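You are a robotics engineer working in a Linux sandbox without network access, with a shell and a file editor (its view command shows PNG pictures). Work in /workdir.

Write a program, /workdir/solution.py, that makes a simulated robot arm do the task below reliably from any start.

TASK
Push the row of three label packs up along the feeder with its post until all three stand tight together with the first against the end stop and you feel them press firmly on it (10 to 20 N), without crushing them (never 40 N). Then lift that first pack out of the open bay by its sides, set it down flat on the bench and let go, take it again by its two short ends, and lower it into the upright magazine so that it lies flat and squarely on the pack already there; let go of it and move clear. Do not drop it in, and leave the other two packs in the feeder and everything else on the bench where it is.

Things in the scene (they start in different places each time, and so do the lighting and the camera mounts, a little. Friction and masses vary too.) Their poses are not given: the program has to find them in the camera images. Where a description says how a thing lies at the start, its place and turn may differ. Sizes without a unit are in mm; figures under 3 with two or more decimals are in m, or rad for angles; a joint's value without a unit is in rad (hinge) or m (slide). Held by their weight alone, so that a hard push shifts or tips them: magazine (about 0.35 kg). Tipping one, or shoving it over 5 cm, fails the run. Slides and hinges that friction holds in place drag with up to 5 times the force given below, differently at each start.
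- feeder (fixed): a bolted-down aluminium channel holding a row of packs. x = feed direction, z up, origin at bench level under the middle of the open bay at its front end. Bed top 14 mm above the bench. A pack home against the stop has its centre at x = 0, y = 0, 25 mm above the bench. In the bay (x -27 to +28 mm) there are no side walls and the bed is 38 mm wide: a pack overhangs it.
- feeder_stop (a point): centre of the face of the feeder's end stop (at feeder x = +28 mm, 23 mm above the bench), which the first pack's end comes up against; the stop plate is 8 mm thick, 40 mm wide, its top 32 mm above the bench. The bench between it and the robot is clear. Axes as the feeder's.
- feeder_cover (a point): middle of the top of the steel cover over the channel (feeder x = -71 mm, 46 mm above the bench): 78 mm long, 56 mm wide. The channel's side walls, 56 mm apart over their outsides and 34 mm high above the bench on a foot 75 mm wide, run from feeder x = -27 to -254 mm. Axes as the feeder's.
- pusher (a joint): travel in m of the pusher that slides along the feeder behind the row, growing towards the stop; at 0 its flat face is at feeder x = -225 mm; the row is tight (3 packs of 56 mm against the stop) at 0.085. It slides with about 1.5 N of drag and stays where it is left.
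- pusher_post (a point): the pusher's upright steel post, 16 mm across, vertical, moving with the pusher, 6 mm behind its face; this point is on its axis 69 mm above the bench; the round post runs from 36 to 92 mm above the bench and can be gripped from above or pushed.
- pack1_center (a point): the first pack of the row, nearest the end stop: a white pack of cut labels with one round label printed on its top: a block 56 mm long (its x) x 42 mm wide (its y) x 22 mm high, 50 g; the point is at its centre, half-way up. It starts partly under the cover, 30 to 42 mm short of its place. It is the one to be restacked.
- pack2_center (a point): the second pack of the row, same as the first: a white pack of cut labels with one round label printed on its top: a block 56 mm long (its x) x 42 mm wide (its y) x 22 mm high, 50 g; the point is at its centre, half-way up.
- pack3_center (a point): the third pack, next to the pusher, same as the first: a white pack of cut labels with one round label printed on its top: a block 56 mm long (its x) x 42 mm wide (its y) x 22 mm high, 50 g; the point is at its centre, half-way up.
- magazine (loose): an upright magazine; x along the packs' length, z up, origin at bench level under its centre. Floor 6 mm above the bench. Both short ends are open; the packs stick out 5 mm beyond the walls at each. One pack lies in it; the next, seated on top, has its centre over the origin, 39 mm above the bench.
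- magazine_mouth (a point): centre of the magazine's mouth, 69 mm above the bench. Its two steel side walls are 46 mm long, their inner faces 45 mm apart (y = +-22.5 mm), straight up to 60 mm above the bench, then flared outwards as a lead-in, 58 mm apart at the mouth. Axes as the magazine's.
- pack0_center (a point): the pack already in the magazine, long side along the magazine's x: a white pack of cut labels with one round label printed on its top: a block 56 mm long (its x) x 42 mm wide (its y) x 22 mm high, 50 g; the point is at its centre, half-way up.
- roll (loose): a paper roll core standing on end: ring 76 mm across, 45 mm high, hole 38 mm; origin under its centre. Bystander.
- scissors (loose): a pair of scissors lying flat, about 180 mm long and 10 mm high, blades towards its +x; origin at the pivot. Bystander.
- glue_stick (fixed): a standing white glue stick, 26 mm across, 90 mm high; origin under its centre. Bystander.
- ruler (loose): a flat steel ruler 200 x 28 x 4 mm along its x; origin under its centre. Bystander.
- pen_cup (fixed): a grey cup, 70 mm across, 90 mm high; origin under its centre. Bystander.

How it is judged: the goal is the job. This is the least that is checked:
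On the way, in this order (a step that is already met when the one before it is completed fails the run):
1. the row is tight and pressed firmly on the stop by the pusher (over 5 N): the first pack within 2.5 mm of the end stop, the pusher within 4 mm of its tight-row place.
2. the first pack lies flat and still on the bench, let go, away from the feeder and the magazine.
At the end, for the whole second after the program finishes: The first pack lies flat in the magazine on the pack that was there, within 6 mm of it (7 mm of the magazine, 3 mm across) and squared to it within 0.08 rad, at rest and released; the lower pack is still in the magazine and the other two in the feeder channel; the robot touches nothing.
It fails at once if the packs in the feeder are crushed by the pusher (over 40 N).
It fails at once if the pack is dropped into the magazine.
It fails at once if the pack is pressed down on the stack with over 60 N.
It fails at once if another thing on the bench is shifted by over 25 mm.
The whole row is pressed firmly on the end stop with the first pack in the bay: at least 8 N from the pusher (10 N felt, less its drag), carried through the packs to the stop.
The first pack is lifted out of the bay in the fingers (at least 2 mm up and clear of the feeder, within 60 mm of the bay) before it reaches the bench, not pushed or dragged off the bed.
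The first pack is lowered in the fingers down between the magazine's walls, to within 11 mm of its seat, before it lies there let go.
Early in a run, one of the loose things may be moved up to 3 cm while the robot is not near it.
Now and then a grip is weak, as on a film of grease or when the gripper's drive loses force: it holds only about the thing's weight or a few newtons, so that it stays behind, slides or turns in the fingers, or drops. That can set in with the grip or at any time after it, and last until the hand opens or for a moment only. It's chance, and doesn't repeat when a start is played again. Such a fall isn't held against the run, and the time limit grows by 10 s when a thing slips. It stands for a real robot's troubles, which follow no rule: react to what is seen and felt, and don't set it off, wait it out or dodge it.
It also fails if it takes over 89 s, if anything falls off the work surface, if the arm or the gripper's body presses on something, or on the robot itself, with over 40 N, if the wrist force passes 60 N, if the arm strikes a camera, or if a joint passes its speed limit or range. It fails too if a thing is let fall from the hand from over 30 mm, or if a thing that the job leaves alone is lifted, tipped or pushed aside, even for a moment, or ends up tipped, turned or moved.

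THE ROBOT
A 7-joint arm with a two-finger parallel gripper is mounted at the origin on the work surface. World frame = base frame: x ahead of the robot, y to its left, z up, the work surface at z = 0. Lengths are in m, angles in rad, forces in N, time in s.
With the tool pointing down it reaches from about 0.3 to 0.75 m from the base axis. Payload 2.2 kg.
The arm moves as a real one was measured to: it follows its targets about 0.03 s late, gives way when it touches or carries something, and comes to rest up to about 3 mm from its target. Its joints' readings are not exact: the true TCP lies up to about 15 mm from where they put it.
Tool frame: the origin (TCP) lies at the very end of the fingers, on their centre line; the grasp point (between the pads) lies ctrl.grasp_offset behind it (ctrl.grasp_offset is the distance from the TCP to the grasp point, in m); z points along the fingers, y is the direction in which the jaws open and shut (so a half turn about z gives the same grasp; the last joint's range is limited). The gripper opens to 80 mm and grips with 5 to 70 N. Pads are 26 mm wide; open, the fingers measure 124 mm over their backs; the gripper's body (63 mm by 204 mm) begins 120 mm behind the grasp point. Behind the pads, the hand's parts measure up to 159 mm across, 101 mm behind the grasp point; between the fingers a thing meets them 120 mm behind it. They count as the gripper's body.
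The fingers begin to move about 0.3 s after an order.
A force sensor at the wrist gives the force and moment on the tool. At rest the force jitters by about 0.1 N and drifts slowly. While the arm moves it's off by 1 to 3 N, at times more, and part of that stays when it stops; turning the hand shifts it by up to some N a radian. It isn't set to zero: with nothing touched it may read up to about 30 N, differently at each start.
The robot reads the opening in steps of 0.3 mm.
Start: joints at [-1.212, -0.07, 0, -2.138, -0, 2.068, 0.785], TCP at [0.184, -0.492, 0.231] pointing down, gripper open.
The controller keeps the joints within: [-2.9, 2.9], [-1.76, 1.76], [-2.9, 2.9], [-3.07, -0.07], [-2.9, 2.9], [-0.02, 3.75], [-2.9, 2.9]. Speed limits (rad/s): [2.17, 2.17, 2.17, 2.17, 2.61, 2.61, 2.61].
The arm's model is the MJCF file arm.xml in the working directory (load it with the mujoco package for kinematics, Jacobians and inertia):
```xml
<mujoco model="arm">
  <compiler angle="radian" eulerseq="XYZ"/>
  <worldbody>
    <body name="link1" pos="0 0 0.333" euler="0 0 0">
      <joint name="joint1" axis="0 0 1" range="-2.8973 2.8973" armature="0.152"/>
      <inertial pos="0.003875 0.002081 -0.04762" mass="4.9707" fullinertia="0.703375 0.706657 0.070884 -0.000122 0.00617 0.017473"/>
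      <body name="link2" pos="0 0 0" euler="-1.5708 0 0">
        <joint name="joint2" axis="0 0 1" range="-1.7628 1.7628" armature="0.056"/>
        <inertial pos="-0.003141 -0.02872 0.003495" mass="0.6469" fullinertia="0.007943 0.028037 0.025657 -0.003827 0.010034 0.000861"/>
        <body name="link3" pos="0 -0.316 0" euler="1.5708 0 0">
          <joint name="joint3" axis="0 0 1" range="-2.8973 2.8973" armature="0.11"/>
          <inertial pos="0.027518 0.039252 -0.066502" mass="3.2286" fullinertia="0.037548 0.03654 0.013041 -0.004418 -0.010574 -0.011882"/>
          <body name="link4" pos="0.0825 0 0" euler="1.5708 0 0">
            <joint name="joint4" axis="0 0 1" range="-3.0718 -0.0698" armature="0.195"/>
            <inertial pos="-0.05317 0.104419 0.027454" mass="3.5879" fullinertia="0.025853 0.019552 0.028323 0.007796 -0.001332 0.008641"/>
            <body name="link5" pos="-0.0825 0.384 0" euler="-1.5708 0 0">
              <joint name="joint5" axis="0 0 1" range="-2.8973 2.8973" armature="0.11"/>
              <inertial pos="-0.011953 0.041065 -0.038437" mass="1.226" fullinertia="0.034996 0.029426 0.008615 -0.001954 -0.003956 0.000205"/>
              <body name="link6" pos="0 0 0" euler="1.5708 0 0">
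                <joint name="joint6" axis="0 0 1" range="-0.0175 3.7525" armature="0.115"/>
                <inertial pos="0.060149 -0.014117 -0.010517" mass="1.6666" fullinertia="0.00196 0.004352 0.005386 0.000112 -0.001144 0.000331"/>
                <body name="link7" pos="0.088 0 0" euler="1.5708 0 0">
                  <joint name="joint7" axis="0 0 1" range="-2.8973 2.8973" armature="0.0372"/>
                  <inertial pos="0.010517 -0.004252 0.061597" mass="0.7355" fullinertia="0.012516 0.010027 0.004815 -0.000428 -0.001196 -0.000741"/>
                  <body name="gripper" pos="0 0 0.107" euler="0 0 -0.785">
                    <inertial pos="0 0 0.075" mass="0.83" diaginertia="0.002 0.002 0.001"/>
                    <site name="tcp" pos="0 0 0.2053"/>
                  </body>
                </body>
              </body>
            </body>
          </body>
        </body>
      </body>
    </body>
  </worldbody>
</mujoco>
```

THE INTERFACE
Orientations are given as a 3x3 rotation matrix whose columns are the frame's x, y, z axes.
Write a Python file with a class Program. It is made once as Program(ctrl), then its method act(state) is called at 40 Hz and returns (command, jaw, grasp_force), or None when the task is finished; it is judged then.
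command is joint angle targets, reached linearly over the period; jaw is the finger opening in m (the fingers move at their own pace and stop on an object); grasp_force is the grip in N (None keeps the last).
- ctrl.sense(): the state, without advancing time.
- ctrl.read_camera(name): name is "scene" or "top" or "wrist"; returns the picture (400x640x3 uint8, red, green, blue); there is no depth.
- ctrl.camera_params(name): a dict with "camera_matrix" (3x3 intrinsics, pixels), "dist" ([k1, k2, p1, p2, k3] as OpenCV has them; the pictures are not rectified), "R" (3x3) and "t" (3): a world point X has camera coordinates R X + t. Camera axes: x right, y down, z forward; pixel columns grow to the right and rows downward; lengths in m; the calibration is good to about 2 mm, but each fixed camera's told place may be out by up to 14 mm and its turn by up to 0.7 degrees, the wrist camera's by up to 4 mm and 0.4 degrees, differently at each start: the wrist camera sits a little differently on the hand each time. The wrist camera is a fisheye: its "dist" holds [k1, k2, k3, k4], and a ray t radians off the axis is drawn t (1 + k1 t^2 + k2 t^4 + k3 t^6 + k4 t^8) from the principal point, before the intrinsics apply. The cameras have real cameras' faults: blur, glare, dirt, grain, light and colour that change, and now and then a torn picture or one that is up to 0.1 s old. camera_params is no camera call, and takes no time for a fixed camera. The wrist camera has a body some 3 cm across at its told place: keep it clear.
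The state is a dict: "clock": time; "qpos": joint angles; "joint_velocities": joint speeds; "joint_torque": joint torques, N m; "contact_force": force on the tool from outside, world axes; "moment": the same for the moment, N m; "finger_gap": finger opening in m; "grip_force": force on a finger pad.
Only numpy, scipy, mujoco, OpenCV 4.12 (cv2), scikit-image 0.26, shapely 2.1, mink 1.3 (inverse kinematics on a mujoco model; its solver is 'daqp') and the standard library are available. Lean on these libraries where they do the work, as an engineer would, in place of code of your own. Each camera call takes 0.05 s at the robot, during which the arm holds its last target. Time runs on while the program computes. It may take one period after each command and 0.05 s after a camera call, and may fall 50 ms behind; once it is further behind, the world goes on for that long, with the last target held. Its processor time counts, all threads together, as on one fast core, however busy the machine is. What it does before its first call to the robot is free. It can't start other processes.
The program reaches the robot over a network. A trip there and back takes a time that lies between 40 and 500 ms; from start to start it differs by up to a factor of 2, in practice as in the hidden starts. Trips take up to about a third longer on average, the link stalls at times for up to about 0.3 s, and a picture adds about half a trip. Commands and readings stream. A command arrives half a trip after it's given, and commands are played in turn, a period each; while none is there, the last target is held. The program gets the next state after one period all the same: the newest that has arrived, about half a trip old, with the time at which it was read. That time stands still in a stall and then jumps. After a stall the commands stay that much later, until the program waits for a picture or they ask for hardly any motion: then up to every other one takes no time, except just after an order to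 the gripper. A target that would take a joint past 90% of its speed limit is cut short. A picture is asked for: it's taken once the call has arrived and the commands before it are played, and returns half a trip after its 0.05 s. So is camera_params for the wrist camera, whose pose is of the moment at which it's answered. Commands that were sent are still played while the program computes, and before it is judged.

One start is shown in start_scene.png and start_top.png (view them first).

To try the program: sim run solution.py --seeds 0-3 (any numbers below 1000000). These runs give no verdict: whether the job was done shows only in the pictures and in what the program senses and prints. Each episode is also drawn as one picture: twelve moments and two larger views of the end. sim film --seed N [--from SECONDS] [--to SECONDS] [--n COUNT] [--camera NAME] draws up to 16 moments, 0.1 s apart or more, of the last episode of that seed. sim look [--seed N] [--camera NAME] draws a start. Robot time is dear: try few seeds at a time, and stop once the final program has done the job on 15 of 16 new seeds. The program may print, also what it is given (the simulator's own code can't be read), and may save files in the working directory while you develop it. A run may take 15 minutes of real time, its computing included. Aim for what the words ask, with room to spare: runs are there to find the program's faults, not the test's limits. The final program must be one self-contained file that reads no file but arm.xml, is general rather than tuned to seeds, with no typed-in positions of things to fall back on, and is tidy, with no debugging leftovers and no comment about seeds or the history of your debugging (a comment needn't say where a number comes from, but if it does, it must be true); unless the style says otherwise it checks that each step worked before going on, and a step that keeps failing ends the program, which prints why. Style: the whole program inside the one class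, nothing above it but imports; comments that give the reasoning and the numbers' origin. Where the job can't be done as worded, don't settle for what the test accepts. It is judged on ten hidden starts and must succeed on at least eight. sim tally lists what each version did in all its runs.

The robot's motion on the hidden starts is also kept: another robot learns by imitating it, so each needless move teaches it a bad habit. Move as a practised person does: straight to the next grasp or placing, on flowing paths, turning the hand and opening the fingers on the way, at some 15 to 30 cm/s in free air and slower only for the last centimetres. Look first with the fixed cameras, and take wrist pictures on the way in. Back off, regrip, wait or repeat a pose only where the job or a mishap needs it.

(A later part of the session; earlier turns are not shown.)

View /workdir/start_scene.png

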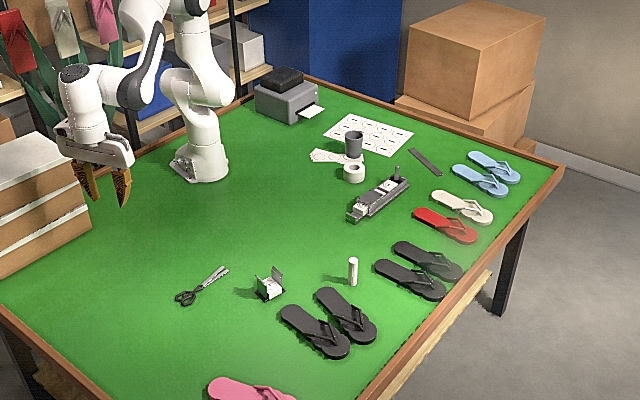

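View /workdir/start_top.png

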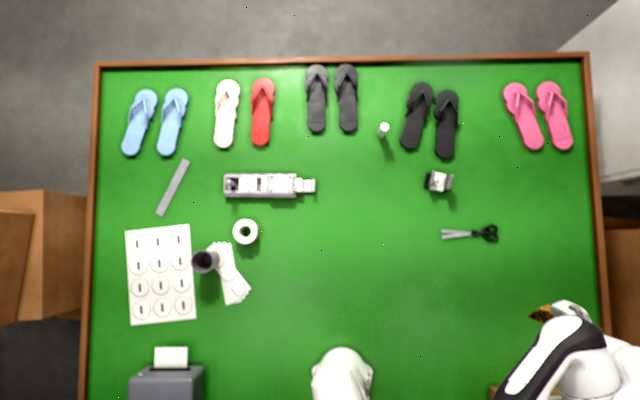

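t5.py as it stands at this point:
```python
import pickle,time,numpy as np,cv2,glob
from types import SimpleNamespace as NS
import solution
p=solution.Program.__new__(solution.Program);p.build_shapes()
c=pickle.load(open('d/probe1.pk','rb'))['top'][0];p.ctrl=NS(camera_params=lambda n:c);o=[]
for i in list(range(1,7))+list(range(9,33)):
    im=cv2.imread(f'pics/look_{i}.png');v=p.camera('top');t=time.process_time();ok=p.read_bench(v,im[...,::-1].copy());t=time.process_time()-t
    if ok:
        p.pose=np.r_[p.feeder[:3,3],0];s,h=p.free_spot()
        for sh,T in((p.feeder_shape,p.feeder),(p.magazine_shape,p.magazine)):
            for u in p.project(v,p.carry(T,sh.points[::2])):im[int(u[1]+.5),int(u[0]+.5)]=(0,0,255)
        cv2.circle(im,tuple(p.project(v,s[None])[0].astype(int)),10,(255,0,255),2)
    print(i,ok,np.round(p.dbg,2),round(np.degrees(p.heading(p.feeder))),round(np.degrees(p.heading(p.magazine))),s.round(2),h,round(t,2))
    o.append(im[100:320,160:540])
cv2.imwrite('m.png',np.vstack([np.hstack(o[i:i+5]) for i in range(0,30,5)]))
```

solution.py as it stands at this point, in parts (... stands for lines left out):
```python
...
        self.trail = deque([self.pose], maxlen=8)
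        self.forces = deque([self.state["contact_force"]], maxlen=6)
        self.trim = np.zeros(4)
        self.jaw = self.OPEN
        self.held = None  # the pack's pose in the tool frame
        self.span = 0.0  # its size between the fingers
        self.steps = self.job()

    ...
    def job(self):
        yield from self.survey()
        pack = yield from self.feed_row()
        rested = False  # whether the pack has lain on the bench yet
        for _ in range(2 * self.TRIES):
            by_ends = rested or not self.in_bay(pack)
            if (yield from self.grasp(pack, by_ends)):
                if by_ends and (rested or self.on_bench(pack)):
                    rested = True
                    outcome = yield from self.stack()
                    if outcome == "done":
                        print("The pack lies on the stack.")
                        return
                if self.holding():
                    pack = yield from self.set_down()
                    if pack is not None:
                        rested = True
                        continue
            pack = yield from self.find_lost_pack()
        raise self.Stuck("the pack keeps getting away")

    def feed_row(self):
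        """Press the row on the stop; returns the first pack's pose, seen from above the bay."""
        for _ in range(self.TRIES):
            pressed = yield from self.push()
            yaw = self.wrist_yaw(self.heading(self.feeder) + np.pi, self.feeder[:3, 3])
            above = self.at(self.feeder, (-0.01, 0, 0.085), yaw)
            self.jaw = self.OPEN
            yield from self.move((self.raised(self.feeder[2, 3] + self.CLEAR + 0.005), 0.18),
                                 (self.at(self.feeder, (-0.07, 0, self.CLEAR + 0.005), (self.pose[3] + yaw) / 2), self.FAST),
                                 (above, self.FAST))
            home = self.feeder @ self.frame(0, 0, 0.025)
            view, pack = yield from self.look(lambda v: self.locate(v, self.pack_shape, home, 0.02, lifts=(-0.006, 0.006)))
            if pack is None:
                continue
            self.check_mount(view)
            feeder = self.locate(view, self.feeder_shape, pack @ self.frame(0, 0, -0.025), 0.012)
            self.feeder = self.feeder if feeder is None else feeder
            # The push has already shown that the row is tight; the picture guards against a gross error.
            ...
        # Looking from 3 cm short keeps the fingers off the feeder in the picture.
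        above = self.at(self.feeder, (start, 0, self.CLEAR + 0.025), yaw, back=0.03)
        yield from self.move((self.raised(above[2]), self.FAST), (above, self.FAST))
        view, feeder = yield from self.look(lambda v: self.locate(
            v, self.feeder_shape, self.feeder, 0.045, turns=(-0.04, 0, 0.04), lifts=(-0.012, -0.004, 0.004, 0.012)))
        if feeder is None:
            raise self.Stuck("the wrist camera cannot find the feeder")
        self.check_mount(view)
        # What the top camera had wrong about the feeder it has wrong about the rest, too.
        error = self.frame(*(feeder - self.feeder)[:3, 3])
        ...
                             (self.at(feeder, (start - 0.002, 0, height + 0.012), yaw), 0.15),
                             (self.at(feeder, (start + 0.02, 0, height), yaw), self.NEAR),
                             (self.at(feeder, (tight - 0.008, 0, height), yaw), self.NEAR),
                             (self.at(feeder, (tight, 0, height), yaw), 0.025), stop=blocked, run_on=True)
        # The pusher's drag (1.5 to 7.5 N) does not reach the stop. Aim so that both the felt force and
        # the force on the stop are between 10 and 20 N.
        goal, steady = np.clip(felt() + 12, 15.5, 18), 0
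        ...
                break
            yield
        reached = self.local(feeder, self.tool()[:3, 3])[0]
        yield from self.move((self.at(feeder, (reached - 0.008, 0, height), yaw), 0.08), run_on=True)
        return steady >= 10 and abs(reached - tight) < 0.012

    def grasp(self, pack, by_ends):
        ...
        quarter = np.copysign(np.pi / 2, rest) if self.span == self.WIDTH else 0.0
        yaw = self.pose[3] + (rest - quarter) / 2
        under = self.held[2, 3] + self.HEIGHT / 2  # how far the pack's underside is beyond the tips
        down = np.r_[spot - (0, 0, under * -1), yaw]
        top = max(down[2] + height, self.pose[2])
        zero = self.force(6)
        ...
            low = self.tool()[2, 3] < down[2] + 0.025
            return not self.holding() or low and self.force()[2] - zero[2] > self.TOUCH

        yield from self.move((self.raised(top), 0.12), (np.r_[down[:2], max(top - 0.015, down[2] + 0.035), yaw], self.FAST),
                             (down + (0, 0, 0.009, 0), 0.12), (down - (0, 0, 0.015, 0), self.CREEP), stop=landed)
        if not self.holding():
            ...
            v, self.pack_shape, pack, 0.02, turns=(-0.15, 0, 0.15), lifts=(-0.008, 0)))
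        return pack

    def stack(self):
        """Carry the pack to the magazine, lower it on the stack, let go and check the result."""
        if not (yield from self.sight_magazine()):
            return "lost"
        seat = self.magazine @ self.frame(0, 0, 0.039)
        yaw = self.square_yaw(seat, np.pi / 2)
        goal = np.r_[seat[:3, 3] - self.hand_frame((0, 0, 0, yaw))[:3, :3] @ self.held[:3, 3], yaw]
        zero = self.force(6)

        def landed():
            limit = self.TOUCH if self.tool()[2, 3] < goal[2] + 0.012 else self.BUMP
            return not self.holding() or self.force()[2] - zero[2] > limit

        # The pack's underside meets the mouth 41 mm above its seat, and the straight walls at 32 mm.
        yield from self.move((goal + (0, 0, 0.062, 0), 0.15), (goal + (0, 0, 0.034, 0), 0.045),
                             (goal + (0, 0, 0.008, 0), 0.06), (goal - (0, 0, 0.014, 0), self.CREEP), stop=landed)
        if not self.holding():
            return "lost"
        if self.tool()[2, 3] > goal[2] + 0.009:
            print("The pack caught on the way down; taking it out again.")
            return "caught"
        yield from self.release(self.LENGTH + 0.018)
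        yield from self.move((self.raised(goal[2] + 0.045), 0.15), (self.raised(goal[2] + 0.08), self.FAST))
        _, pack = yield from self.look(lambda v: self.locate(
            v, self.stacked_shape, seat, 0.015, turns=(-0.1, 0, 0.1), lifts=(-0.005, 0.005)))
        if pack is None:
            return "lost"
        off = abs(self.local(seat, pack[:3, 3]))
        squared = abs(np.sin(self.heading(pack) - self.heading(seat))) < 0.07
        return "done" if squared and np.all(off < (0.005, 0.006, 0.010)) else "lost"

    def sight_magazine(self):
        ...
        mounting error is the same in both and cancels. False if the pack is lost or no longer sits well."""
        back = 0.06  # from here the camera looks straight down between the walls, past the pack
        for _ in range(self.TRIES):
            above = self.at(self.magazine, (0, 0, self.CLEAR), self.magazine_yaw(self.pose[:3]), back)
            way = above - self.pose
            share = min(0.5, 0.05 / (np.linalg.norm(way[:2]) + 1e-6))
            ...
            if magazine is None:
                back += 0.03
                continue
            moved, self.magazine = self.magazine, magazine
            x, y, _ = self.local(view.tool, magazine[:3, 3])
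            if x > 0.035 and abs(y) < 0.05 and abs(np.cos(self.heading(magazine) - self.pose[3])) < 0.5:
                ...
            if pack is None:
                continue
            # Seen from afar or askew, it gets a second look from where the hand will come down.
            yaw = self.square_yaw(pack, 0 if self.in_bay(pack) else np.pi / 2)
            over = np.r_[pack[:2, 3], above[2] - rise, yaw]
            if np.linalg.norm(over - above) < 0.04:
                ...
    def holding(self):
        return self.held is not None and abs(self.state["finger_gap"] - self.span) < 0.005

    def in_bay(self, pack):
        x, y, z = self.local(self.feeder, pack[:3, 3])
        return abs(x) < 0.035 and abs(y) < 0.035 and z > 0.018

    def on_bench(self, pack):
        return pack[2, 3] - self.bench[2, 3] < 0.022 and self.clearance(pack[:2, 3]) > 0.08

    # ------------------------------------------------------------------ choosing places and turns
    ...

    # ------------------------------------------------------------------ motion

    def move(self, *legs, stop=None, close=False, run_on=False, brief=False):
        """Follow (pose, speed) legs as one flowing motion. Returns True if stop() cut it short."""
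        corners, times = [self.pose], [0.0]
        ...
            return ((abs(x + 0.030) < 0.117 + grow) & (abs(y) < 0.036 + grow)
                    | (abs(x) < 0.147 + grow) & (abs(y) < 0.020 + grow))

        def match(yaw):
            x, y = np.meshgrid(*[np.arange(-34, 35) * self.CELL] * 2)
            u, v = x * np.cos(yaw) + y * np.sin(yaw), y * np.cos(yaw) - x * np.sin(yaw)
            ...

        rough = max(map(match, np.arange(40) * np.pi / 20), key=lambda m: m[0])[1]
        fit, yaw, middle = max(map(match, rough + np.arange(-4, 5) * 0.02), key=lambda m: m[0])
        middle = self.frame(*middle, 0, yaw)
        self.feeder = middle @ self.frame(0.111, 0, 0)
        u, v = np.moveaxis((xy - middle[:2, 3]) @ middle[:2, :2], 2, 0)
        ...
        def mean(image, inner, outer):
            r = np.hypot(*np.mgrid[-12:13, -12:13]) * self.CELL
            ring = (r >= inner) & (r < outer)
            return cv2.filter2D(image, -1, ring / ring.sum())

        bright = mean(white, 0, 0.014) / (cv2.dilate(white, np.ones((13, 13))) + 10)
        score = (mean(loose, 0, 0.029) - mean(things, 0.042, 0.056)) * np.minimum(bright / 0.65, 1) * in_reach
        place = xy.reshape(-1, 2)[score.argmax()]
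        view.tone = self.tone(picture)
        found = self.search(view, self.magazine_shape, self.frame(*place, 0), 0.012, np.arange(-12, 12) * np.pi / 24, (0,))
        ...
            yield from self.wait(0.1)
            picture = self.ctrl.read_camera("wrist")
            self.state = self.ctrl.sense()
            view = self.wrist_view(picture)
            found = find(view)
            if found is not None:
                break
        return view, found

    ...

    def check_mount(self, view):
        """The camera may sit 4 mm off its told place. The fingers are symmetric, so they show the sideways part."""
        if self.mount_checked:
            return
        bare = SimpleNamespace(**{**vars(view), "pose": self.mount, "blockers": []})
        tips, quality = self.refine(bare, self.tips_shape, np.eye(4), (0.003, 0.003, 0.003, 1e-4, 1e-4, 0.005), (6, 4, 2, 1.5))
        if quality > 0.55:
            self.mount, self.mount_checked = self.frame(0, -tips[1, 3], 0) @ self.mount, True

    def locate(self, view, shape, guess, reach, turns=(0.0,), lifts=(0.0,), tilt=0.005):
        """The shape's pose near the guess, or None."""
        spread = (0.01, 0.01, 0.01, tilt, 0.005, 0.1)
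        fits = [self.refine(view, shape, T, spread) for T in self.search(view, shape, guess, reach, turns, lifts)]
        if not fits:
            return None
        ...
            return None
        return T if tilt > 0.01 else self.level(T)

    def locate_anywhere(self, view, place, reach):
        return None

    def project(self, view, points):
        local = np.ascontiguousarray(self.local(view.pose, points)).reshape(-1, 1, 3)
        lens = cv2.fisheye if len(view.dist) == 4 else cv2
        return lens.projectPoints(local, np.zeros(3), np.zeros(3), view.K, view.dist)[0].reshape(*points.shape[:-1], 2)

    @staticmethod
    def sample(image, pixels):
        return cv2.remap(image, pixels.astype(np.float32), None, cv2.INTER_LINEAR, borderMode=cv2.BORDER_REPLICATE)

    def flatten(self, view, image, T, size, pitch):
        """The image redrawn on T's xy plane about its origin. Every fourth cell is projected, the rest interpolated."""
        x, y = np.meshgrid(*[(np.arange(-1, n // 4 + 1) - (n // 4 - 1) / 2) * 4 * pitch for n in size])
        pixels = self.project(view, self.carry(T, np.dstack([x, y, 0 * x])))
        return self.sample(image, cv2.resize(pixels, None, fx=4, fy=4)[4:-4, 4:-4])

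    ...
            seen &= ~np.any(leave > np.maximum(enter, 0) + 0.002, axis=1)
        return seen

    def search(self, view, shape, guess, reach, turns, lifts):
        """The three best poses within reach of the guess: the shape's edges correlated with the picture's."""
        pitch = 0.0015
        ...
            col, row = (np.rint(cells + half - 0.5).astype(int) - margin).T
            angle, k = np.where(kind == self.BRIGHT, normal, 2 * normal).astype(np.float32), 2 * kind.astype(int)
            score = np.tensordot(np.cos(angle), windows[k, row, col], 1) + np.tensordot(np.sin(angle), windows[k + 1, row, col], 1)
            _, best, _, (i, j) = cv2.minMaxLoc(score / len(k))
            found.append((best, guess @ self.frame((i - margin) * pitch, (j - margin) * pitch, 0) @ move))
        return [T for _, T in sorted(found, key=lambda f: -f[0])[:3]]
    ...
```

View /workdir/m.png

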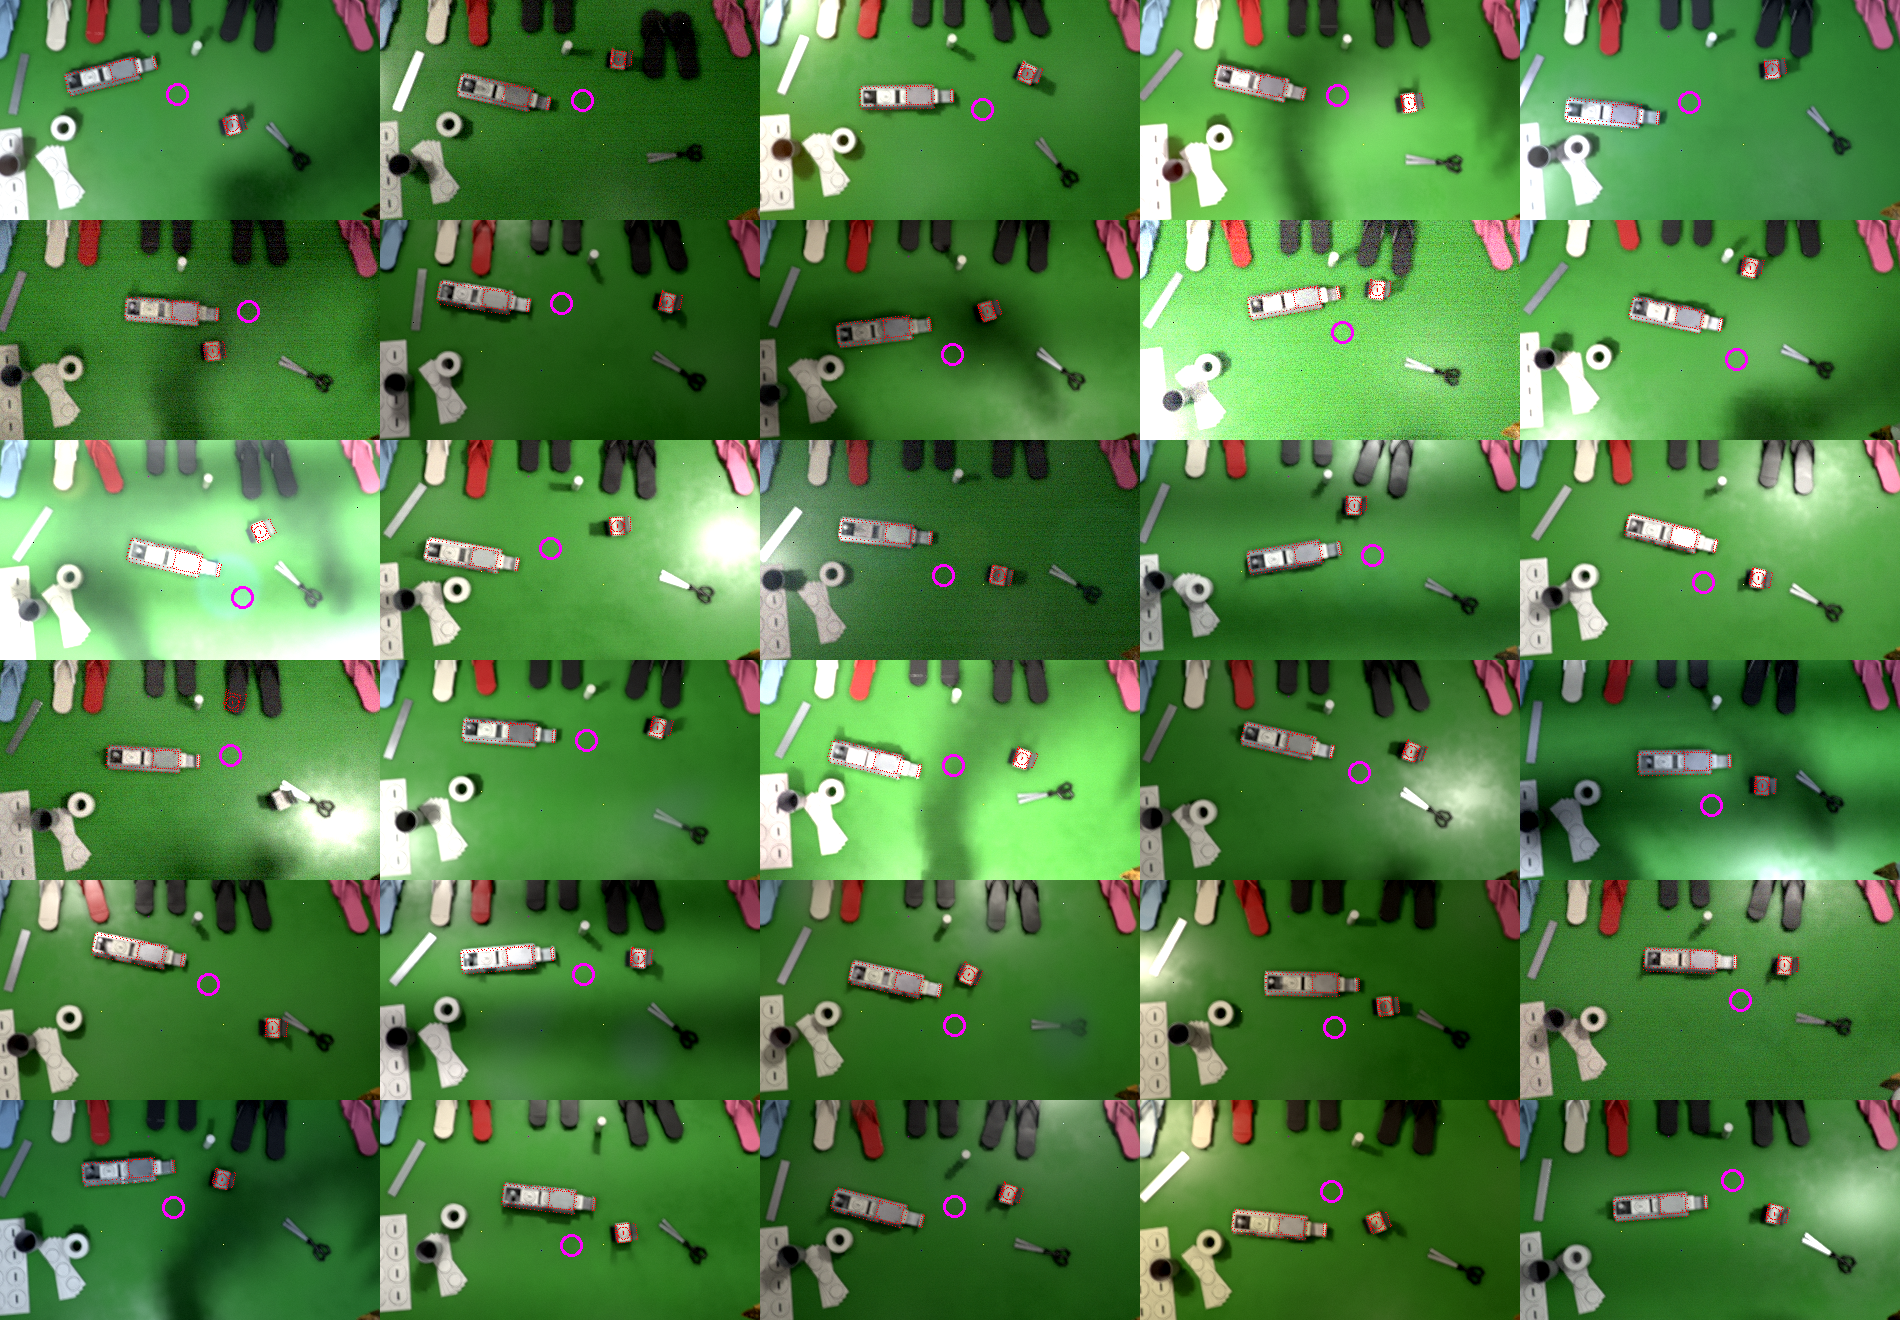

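```bash
cd /workdir; cat > ed.py <<'E'
def edit(*pairs,f='solution.py'):
    s=open(f).read()
    for a,b in zip(pairs[::2],pairs[1::2]):
        if isinstance(a,tuple):
            i=s.index(a[0]);j=s.index(a[1],i);s=s[:i]+b+s[j:]
        else:
            assert s.count(a)==1,(s.count(a),a);s=s.replace(a,b)
    open(f,'w').write(s)
E
cat > e1.py <<'E'
from ed import edit
edit(("        def match(yaw):","        middle = self.frame(*middle"),
'''        def match(yaw, image, places, pitch):
            x, y = np.meshgrid(*[np.arange(-0.17, 0.171, pitch)] * 2)
            u, v = x * np.cos(yaw) + y * np.sin(yaw), y * np.cos(yaw) - x * np.sin(yaw)
            body = feeder_outline(u, v)
            rim = feeder_outline(u, v, 0.022) & ~body
            score = cv2.filter2D(image, -1, np.float32(body / body.sum() - rim / rim.sum()))[places]
            return score.max(), yaw, score.argmax()

        # All turns on every other cell, then finely in the neighbourhood of the best.
        coarse, places = cv2.blur(things, (3, 3))[::2, ::2], in_reach[::2, ::2]
        _, yaw, best = max(match(k * np.pi / 20, coarse, places, 2 * self.CELL) for k in range(40))
        near = np.linalg.norm(xy - xy[::2, ::2][places][best], axis=2)
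        patch = np.ix_((near < 0.19).any(axis=1), (near < 0.19).any(axis=0))
        places = near[patch] < 0.03
        fit, yaw, best = max(match(yaw + 0.025 * k, things[patch], places, self.CELL) for k in range(-4, 5))
        middle = xy[patch][places][best]
''',
"cv2.filter2D(image, -1, ring / ring.sum())","cv2.filter2D(image, -1, np.float32(ring / ring.sum()))",
("        bright = mean(white","        place = xy"),
'''        middle_white = mean(white, 0, 0.014)
        whiter_than_rim = np.minimum(middle_white / (0.65 * cv2.dilate(white, np.ones((13, 13))) + 5), 1)
        white_as_packs = np.minimum(middle_white / (0.5 * np.percentile(white[feeder_outline(u, v)], 90)), 1)
        score = (mean(loose, 0, 0.029) - mean(things, 0.042, 0.056)) * whiter_than_rim * white_as_packs * in_reach
''',
("        rested = False","    def feed_row"),
'''        rested = False  # whether the pack has lain on the bench yet
        for _ in range(2 * self.TRIES):
            rested = rested or self.on_bench(pack)
            by_ends = self.ends_free(pack)
            if (yield from self.grasp(pack, by_ends)):
                if rested and by_ends and (yield from self.stack()):
                    print("The pack lies on the stack.")
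                    return
                # Also the cure for a pack that has turned in the fingers: the bench lays it flat again.
                pack = (yield from self.set_down()) if self.holding() else None
                if pack is not None:
                    rested = True
                    continue
            pack = yield from self.find_lost_pack()
        raise self.Stuck("the pack keeps getting away")

''',
'''            self.jaw = self.OPEN
            yield from self.move((self.raised(self.feeder[2, 3] + self.CLEAR + 0.005), 0.18),
''','''            # The arm is sprung against the post: it eases off to 8 mm behind it as it starts to rise.
            eased = np.r_[self.tool()[:3, 3] - 0.008 * self.feeder[:3, 0], self.pose[3]]
            yield from self.move((eased, self.NEAR), (np.r_[eased[:2], self.feeder[2, 3] + self.CLEAR + 0.01, eased[3]], 0.18),
''',
'''            self.check_mount(view)
            feeder = self.locate(view, self.feeder_shape, pack''','''            self.bench[2, 3] = self.magazine[2, 3] = pack[2, 3] - 0.025
            feeder = self.locate(view, self.feeder_shape, pack''',
'''        self.check_mount(view)
        # What''','''        # What''',
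'''view, feeder = yield from self.look(lambda v: self.locate(''','''_, feeder = yield from self.look(lambda v: self.locate(''',
'''            view = self.wrist_view(picture)
''','''            view = self.wrist_view(picture)
            if not self.mount_checked and self.state["finger_gap"] > self.OPEN - 0.001:
                self.check_mount(view)
''',
'''        if self.mount_checked:
            return
''','',
'''@ self.mount, True
''','''@ self.mount, True
            view.pose = view.tool @ self.mount
''',
'''stop=blocked, run_on=True)
''','''stop=blocked)
        if self.tool()[2, 3] > feeder[2, 3] + height + 0.015:
            return False
''',
'''        yield from self.move((self.at(feeder, (reached - 0.008, 0, height), yaw), 0.08), run_on=True)
''','',
"run_on=False, ","",
"spot - (0, 0, under * -1)","spot + (0, 0, under)",
"max(top - 0.015, down[2] + 0.035)","top - 0.008",
("    def stack(self):","        yield from self.release(self.LENGTH"),
'''    def stack(self):
        """Carry the pack to the magazine, lower it on the stack and let go. True if it is then seen to lie right."""
        for _ in range(2):
            if not (yield from self.sight_magazine()):
                return False
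            seat = self.magazine @ self.frame(0, 0, 0.039)
            yaw = self.square_yaw(seat, np.pi / 2)
            goal = np.r_[seat[:3, 3] - self.hand_frame((0, 0, 0, yaw))[:3, :3] @ self.held[:3, 3], yaw]
            zero = self.force(6)

            def landed():
                limit = self.TOUCH if self.tool()[2, 3] < goal[2] + 0.012 else self.BUMP
                return not self.holding() or self.force()[2] - zero[2] > limit

            # The pack's underside meets the mouth 41 mm above its seat, and the straight walls at 32 mm.
            yield from self.move((goal + (0, 0, 0.062, 0), 0.15), (goal + (0, 0, 0.034, 0), 0.045),
                                 (goal + (0, 0, 0.008, 0), 0.06), (goal - (0, 0, 0.014, 0), self.CREEP), stop=landed)
            if not self.holding():
                return False
            if self.tool()[2, 3] < goal[2] + 0.012:
                break
            print("The pack caught on the way down; taking it out again.")
        else:
            return False
''',
'''        if pack is None:
            return "lost"
        off''','''        if pack is None:
            return False
        off''',
'''"done" if squared and np.all(off < (0.005, 0.006, 0.010)) else "lost"''','''squared and np.all(off < (0.005, 0.006, 0.010))''',
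"self.magazine_yaw(self.pose[:3]), back)","self.square_yaw(self.magazine, np.pi / 2), back)",
"moved, self.magazine = self.magazine, magazine","self.magazine = magazine",
"0 if self.in_bay(pack) else np.pi / 2","np.pi / 2 if self.ends_free(pack) else 0",
("    def in_bay","    def on_bench"),
'''    def ends_free(self, pack):
        """Whether the fingers can come down at the pack's ends, or at least meet less there than at its sides."""
        def blocked(finger):
            points = self.carry(pack, np.concatenate([finger, finger * (-1, -1, 1)]))
            return sum(np.all((boxes.min(axis=1) - 0.002 < p) & (p < boxes.max(axis=1) + 0.002), axis=1).any()
                       for T, boxes in ((self.feeder, self.feeder_shape.boxes), (self.magazine, self.magazine_shape.boxes))
                       for p in self.local(T, points))

        sweep = np.array([(out, across, 0) for out in (0.003, 0.008, 0.013, 0.018) for across in (-0.012, 0, 0.012)])
        return blocked(sweep + (self.LENGTH / 2, 0, 0)) <= blocked(sweep[:, [1, 0, 2]] + (0, self.WIDTH / 2, 0))

''',
"self.clearance(pack[:2, 3]) > 0.08","self.clearance(pack[:2, 3]) > 0.095",
('''    def locate_anywhere''','''    def project'''),
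'''    def locate_anywhere(self, view, place, reach):
        """The first pack near that place: on the bench, the feeder or the stack, at any turn, perhaps aslant."""
        guess, others = self.frame(*place[:2], self.bench[2, 3] + 0.025), []
        for _ in range(3):
            pack = self.locate(view, self.pack_shape, guess, reach, np.arange(16) * np.pi / 16, (-0.014, 0, 0.014), 0.1, others)
            if pack is None:
                return None
            x, y, z = self.local(self.feeder, pack[:3, 3])
            in_channel = -0.25 < x < -0.04 and abs(y) < 0.02 and z < 0.036
            in_magazine = np.linalg.norm((pack - self.magazine)[:2, 3]) < 0.04 and pack[2, 3] < self.magazine[2, 3] + 0.028
            if not in_channel and not in_magazine:
                return self.level(pack)
            others.append(pack[:3, 3])
        return None

''',
'''lifts=(0.0,), tilt=0.005):
        """The shape's pose near the guess, or None."""''','''lifts=(0.0,), tilt=0.005, avoid=()):
        """The shape's pose near the guess, or None. tilt is the roll to be expected; avoid lists places to pass over."""''',
"self.search(view, shape, guess, reach, turns, lifts)]","self.search(view, shape, guess, reach, turns, lifts, avoid)]",
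"def search(self, view, shape, guess, reach, turns, lifts):","def search(self, view, shape, guess, reach, turns, lifts, avoid=()):",
'''            _, best, _, (i, j)''','''            for place in avoid:
                cv2.circle(score, np.rint(self.local(guess, place)[:2] / pitch + margin).astype(int).tolist(), 20, 0, -1)
            _, best, _, (i, j)''',
)
E
python e1.py; OMP_NUM_THREADS=1 python t5.py
cat > wrap.txt <<'E'


import pickle, os, time
_Base = Program
class Program(_Base):
    def __init__(s, ctrl):
        s.log=[]; s.views=[]; s.ev=[]; s.tag=''
        super().__init__(ctrl)
    def say(s,*a):
        with np.printoptions(precision=1,suppress=True,linewidth=200): print(f"{s.state['clock']:.1f}",*a)
    def act(s, st):
        r=super().act(st)
        s.log.append((st,s.pose.copy(),s.trim.copy(),s.tool(),s.jaw,s.tag))
        if r is None or st['clock']>85:
            pickle.dump((s.log,s.views,s.ev),open(f'd/run_{int(s.key)}.pk','wb')); s.say('saved',int(s.key)); return None
        return r
    def read_bench(s,v,im):
        r=super().read_bench(v,im); s.key=abs(v.pose[0,3]*1e6); s.ev.append(('top',vars(v).copy(),im)); s.ev[-1][1].pop('tone',0); return r
    def wrist_view(s,im):
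        v=super().wrist_view(im); s.views.append((im,{k:x for k,x in vars(v).items() if k!='tone'},s.state)); return v
    def check_mount(s,v):
        m=s.mount.copy(); super().check_mount(v); s.say('mount',s.mount_checked,(s.mount-m)[1,3].round(4))
    def locate(s,v,sh,g,*a,**k):
        s.quality=0; t=time.process_time(); T=super().locate(v,sh,g,*a,**k); name=[n for n,x in vars(s).items() if x is sh][0]
        s.ev.append((name,len(s.views)-1,g,a,k,T,v.pose,list(v.blockers)))
        s.say(name,round(s.quality,2),*([] if T is None else [T[:3,3]*1000,round(np.degrees(s.heading(T)),1),'d',s.local(g,T[:3,3])*1000,'roll %.2f'%T[2,1]]),'cpu %.2f'%(time.process_time()-t)); return T
    def phase(s,name,g):
        s.tag=name; i=len(s.log); z=s.force(6); r=yield from g
        F=np.array([l[0]['contact_force'] for l in s.log[i:]] or [z])-z
        s.say('==',name,r if not isinstance(r,np.ndarray) else 'T','Fmax',F.max(0),F.min(0),'gap %.1f grip %.0f'%(s.state['finger_gap']*1000,s.state['grip_force'])); return r
    def push(s): return s.phase('push',super().push())
    def grasp(s,*a): return s.phase('grasp',super().grasp(*a))
    def set_down(s): return s.phase('set_down',super().set_down())
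    def stack(s): return s.phase('stack',super().stack())
    def release(s,*a):
        s.say('release at',s.tool()[:3,3]*1000,'bench z %.1f mag z %.1f'%(s.bench[2,3]*1000,s.magazine[2,3]*1000),None if s.held is None else s.held[:3,3]*1000); return super().release(*a)
E
cat solution.py wrap.txt > dev.py; sim run dev.py --seeds 1-2
```

```text
1 True [0.85 0.93] -77 15 [0.54 0.   0.  ] 0.055 0.37
2 True [0.84 0.9 ] -104 -7 [ 0.52 -0.08  0.  ] 0.055 0.44
3 True [0.86 0.91] -90 -23 [ 0.49 -0.14  0.  ] 0.055 0.44
4 True [0.87 0.93] -104 7 [ 0.54 -0.06  0.  ] 0.055 0.4
5 True [0.85 0.95] -96 7 [0.52 0.03 0.  ] 0.055 0.43
6 True [0.84 0.92] -95 7 [ 0.55 -0.23  0.  ] 0.055 0.4
9 True [0.86 0.92] -100 -15 [ 0.58 -0.01  0.  ] 0.055 0.42
10 True [0.82 0.9 ] -85 15 [ 0.41 -0.04  0.  ] 0.055 0.38
11 True [0.86 0.91] -81 -7 [ 0.48 -0.08  0.  ] 0.055 0.37
12 True [0.87 0.96] -103 -15 [ 0.4  -0.12  0.  ] 0.055 0.39
13 True [0.83 0.92] -104 23 [ 0.34 -0.2   0.  ] 0.055 0.37
14 True [0.82 0.88] -102 0 [0.49 0.03 0.  ] 0.055 0.37
15 True [0.82 0.94] -98 -15 [ 0.41 -0.01  0.  ] 0.055 0.37
16 True [0.84 0.93] -82 0 [ 0.47 -0.17  0.  ] 0.055 0.36
17 True [0.86 0.93] -105 -15 [ 0.39 -0.01  0.  ] 0.055 0.38
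18 True [0.85 0.75] -94 -7 [0.39 0.06 0.  ] 0.055 0.41
19 True [0.81 0.9 ] -95 -15 [ 0.59 -0.09  0.  ] 0.055 0.37
20 True [0.86 0.95] -105 -23 [ 0.51 -0.05  0.  ] 0.055 0.41
21 True [0.84 0.88] -104 -23 [ 0.48 -0.13  0.  ] 0.055 0.37
22 True [0.86 0.96] -90 -7 [ 0.38 -0.04  0.  ] 0.055 0.39
23 True [0.86 0.81] -102 -7 [ 0.51 -0.1   0.  ] 0.055 0.37
24 True [0.84 0.93] -87 -7 [ 0.54 -0.08  0.  ] 0.055 0.37
25 True [0.85 0.9 ] -103 -30 [ 0.38 -0.05  0.  ] 0.055 0.36
26 True [0.84 0.89] -93 7 [ 0.37 -0.05  0.  ] 0.055 0.37
27 True [0.87 0.94] -93 -7 [ 0.46 -0.13  0.  ] 0.055 0.36
28 True [0.87 0.97] -87 -15 [0.5  0.02 0.  ] 0.055 0.37
29 True [0.86 0.94] -98 7 [ 0.38 -0.04  0.  ] 0.055 0.36
30 True [0.86 0.93] -105 -23 [ 0.51 -0.05  0.  ] 0.055 0.37
31 True [0.8  0.82] -98 15 [ 0.55 -0.04  0.  ] 0.055 0.37
32 True [0.83 0.91] -87 -15 [ 0.59 -0.11  0.  ] 0.055 0.37
seed 1: ran (26.17 s, 0.47 s of it while the program computed)
  peaks (forces smoothed over 0.04 s; joint_speed as a share of its limit): {'wrist_N': 18.72, 'joint_speed': 0.64}
  printed:
    4.4 mount True 0.0029
    4.4 feeder_shape 0.89 [651.2  99.9  -4.8] -76.6 d [ 7.4 11.7 -4.8] roll 0.00 cpu 0.13
    9.0 == push True Fmax [ 3.8 23.1  8.7] [-4.  -1.8 -2.6] gap 80.3 grip 9
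    11.4 pack_shape 0.8 [656.6  97.2  23.1] -77.1 d [3.9 4.6 2.9] roll 0.00 cpu 0.03
    11.4 feeder_shape 0.68 [656.   99.1  -0. ] -76.5 d [-2.  -0.1  1.9] roll 0.00 cpu 0.04
    12.9 == grasp True Fmax [1.4 0.9 2.9] [-4.1 -1.5 -1.4] gap 40.0 grip 25
    14.9 release at [555.8  -2.2   3.1] bench z -1.9 mag z -1.9 [ 0.1  0.  -5.5]
    17.4 pack_shape 0.91 [555.9   3.8  11.7] -120.6 d [-5.  -2.9  3.1] roll 0.00 cpu 0.04
    17.4 == set_down T Fmax [8.6 2.  8.3] [-0.4 -5.1 -6. ] gap 79.9 grip 0
    18.8 == grasp True Fmax [0.6 0.6 1.4] [-0.3 -0.4 -0.4] gap 53.9 grip 26
    20.4 magazine_shape 0.77 [ 460.7 -174.8    1.7] 11.8 d [ 4.8 -7.3  3.6] roll 0.00 cpu 0.08
    20.4 pack_shape 0.75 [ 437.7 -109.2  106.5] -164.3 d [ 0.4 -1.4 -1.1] roll -0.06 cpu 0.02
    23.0 release at [ 461.5 -176.3   34.1] bench z -1.9 mag z 1.7 [-1.5  0.4 -4.2]
    24.7 stacked_shape 0.8 [ 462.6 -175.7   38.8] 11.6 d [ 1.7 -1.2 -1.9] roll 0.00 cpu 0.03
    24.7 == stack True Fmax [2.1 0.6 5.6] [-4.2 -4.3 -3.1] gap 74.1 grip 0
    The pack lies on the stack.
    24.7 saved 399935
seed 2: ran (80.41 s, 1.1 s of it while the program computed)
  peaks (forces smoothed over 0.04 s; joint_speed as a share of its limit): {'wrist_N': 17.09, 'joint_speed': 0.65}
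  printed:
    4.3 mount True -0.0002
    4.3 feeder_shape 0.85 [524.2  52.1  -4.5] -101.3 d [ -4.9 -16.8  -4.5] roll 0.00 cpu 0.13
    7.8 == push True Fmax [ 5.1 16.2  2. ] [-1.8 -2.5 -3.2] gap 80.3 grip 8
    10.2 pack_shape 0.8 [531.4  45.2  21.3] -101.7 d [5.4 8.4 0.9] roll 0.00 cpu 0.03
    10.2 feeder_shape 0.71 [531.6  47.6   1.4] -101.5 d [-2.4 -0.3  5.1] roll 0.00 cpu 0.04
    11.7 == grasp True Fmax [0.9 1.1 1.4] [-2.  -1.  -0.4] gap 40.0 grip 25
    13.7 release at [532.1 -89.2   1.7] bench z -3.7 mag z -3.7 [ 0.   0.  -5.5]
    16.2 pack_shape 0.9 [535.  -82.5  11.9] -144.1 d [-6.2 -3.8  4.7] roll 0.00 cpu 0.05
    16.2 == set_down T Fmax [4.1 3.1 7.6] [-1.7 -2.5 -4.5] gap 79.9 grip 0
    17.6 == grasp True Fmax [0.5 0.4 1.4] [-0.9 -1.  -0.9] gap 53.9 grip 26
    19.3 magazine_shape 0.69 [ 675.6 -201.3    2. ] -6.5 d [11.3  6.5  5.6] roll 0.00 cpu 0.13
    19.3 pack_shape 0.78 [ 671.8 -143.7   99. ] 172.2 d [ 0.5 -2.7 -6.7] roll -0.20 cpu 0.03
    19.3 == stack False Fmax [1.8 1.5 2.3] [-1.7 -2.5 -2.7] gap 53.3 grip 25
    21.4 release at [532.6 -94.2  12.8] bench z -3.7 mag z 2.0 [-2.9  0.5  1.4]
    23.0 pack_shape 0.86 [533.4 -92.3  11. ] 172.6 d [-1.1  1.  -0.4] roll 0.00 cpu 0.05
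    23.0 == set_down T Fmax [1.2 1.9 7.7] [-3.4 -2.2 -0.7] gap 79.9 grip 0
    24.4 == grasp True Fmax [1.1 0.8 0.9] [-0.5 -0.6 -0.8] gap 53.9 grip 26
    26.0 magazine_shape 0.78 [ 675.3 -201.     1.8] -6.8 d [-0.3  0.3 -0.1] roll 0.00 cpu 0.07
    26.0 pack_shape 0.8 [ 682.5 -138.7  108.3] 173.3 d [ 0.7 -1.9 -3. ] roll -0.08 cpu 0.02
    The pack caught on the way down; taking it out again.
    29.0 magazine_shape 0.76 [ 675.6 -201.4    2.2] -7.1 d [ 0.4 -0.4  0.4] roll 0.00 cpu 0.13
    29.0 pack_shape 0.79 [ 682.5 -138.3  106.7] 173.1 d [ 0.1 -0.7 -1. ] roll -0.09 cpu 0.03
    The pack caught on the way down; taking it out again.
    30.7 == stack False Fmax [ 1.4  3.1 13.8] [-2.7 -3.  -3.4] gap 53.6 grip 25
    33.8 release at [ 502.3 -174.7    5.3] bench z -3.7 mag z 2.2 [-3.   0.8 -1.3]
    35.4 pack_shape 0.85 [ 502.5 -174.6   11. ] 172.5 d [-1.   2.9  4.4] roll 0.00 cpu 0.04
    35.4 == set_down T Fmax [ 4.2  1.7 10.5] [-2.5 -3.  -9.3] gap 79.9 grip 0
    36.8 == grasp True Fmax [0.8 0.9 0.8] [-0.8 -0.6 -1.5] gap 53.9 grip 26
    38.5 magazine_shape 0.73 [ 676.2 -202.1    1.8] -7.2 d [ 0.6 -0.6 -0.5] roll 0.00 cpu 0.11
    38.5 pack_shape 0.79 [ 683.4 -138.7  107.9] 172.9 d [ 0.8 -2.2 -3.2] roll -0.09 cpu 0.02
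    The pack caught on the way down; taking it out again.
    41.6 magazine_shape 0.73 [ 676.3 -202.7    2.7] -7.6 d [ 0.3 -0.6  1. ] roll 0.00 cpu 0.12
    41.6 pack_shape 0.78 [ 683.7 -138.9  106. ] 172.9 d [ 0.1 -1.  -1.5] roll -0.10 cpu 0.03
    41.6 == stack False Fmax [ 2.3  3.2 15.3] [-3.  -1.9 -3.9] gap 53.6 grip 25
    43.9 release at [532.2 -94.4   5.5] bench z -3.7 mag z 2.7 [-3.6  0.9 -0.6]
    45.5 pack_shape 0.7 [532.7 -95.2  14.1] 172.5 d [-1.5  4.3  7.9] roll 0.00 cpu 0.02
    45.5 == set_down T Fmax [2.4 0.1 7.8] [-3.1 -2.7 -1.1] gap 79.9 grip 0
    46.8 == grasp True Fmax [0.6 0.6 0.4] [-0.7 -0.8 -1.4] gap 53.6 grip 24
    48.5 magazine_shape 0.76 [ 676.2 -202.6    1.5] -7.8 d [-0.2  0.1 -1.3] roll 0.00 cpu 0.11
    48.5 pack_shape 0.8 [ 684.6 -138.8  104.7] 172.5 d [ 0.8 -3.8 -7.3] roll -0.10 cpu 0.02
    48.5 == stack False Fmax [1.9 0.7 1.9] [-2.4 -2.2 -3.6] gap 53.3 grip 25
    50.8 release at [532.1 -94.4   8.6] bench z -3.7 mag z 1.5 [-3.8  0.9  2. ]
    52.4 pack_shape 0.89 [532.4 -93.4  10.9] 172.2 d [-1.1  2.8  4.3] roll 0.00 cpu 0.05
    52.4 == set_down T Fmax [1.1 1.8 7.3] [-4.  -0.9 -1.1] gap 79.9 grip 0
    53.7 == grasp True Fmax [0.9 0.4 0.9] [-1.7 -1.  -1.7] gap 53.9 grip 26
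    55.3 magazine_shape 0.77 [ 676.2 -202.7    2. ] -7.6 d [ 0.1 -0.1  0.5] roll 0.00 cpu 0.13
    55.3 pack_shape 0.77 [ 684.5 -140.   107. ] 172.3 d [ 0.8 -2.5 -3.7] roll -0.10 cpu 0.03
    55.3 == stack False Fmax [1.7 2.  1.1] [-2.5 -1.4 -3. ] gap 53.6 grip 25
    57.7 release at [532.2 -94.4   5.5] bench z -3.7 mag z 2.0 [-2.5  0.8 -1.5]
    59.2 pack_shape 0.86 [532.4 -94.6  10.9] 172.3 d [-1.   2.7  3.8] roll 0.00 cpu 0.04
    59.2 == set_down T Fmax [1.6 1.7 9.4] [-3.9 -1.1 -1.3] gap 79.9 grip 0
    60.5 == grasp True Fmax [0.5 0.2 1. ] [-0.9 -1.6 -1.1] gap 53.9 grip 26
    62.2 magazine_shape 0.78 [ 676.2 -202.7    1.7] -7.6 d [-0.   0.  -0.2] roll 0.00 cpu 0.07
    62.2 pack_shape 0.77 [ 684.3 -140.3  108.1] 172.2 d [ 0.8 -2.2 -3.1] roll -0.08 cpu 0.02
    The pack caught on the way down; taking it out again.
    65.2 magazine_shape 0.77 [ 676.4 -203.2    2.4] -8.0 d [ 0.3 -0.5  0.6] roll 0.00 cpu 0.07
    65.2 pack_shape 0.78 [ 684.2 -139.7  105.8] 172.1 d [ 0.1 -1.1 -1.6] roll -0.10 cpu 0.02
    65.2 == stack False Fmax [ 2.   3.2 13.2] [-2.8 -2.4 -2.9] gap 53.6 grip 25
    67.5 release at [532.1 -94.4   5.5] bench z -3.7 mag z 2.4 [-3.4  0.9 -0.5]
    69.0 pack_shape 0.84 [532.5 -94.4  11.3] 172.1 d [-1.3  3.4  5.2] roll 0.00 cpu 0.05
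    69.0 == set_down T Fmax [3.8 0.9 7.5] [-3.1 -2.3 -1.7] gap 79.9 grip 0
    70.5 == grasp True Fmax [0.4 1.1 0.6] [-0.9 -0.8 -1.4] gap 53.6 grip 25
    72.1 magazine_shape 0.75 [ 676.2 -203.1    1.9] -8.5 d [-0.2  0.  -0.5] roll 0.00 cpu 0.07
    72.1 pack_shape 0.77 [ 684.9 -140.8  108.2] 171.7 d [ 0.8 -2.3 -3.7] roll -0.09 cpu 0.02
    The pack caught on the way down; taking it out again.
    75.1 magazine_shape 0.75 [ 676.5 -203.8    2.4] -9.1 d [ 0.3 -0.6  0.5] roll 0.00 cpu 0.08
    75.1 pack_shape 0.79 [ 685.2 -140.3  105.7] 171.1 d [ 0.2 -1.  -1.5] roll -0.10 cpu 0.02
    75.1 == stack False Fmax [ 2.   2.5 14.4] [-3.1 -2.7 -3. ] gap 53.6 grip 25
    77.5 release at [532.1 -94.4   5.6] bench z -3.7 mag z 2.4 [-3.4  1.  -0.3]
    79.0 pack_shape 0.84 [532.5 -94.9  12.2] 170.9 d [-1.4  3.9  6.4] roll 0.00 cpu 0.03
    79.0 == set_down T Fmax [1.  0.8 7.7] [-3.1 -2.6 -1.6] gap 79.9 grip 0
    Stopped: the pack keeps getting away.
    79.0 saved 418215
seed 1 drawn, picture: /workdir/pics/film_7_1.png
seed 2 drawn, picture: /workdir/pics/film_7_2.png
2 run
```

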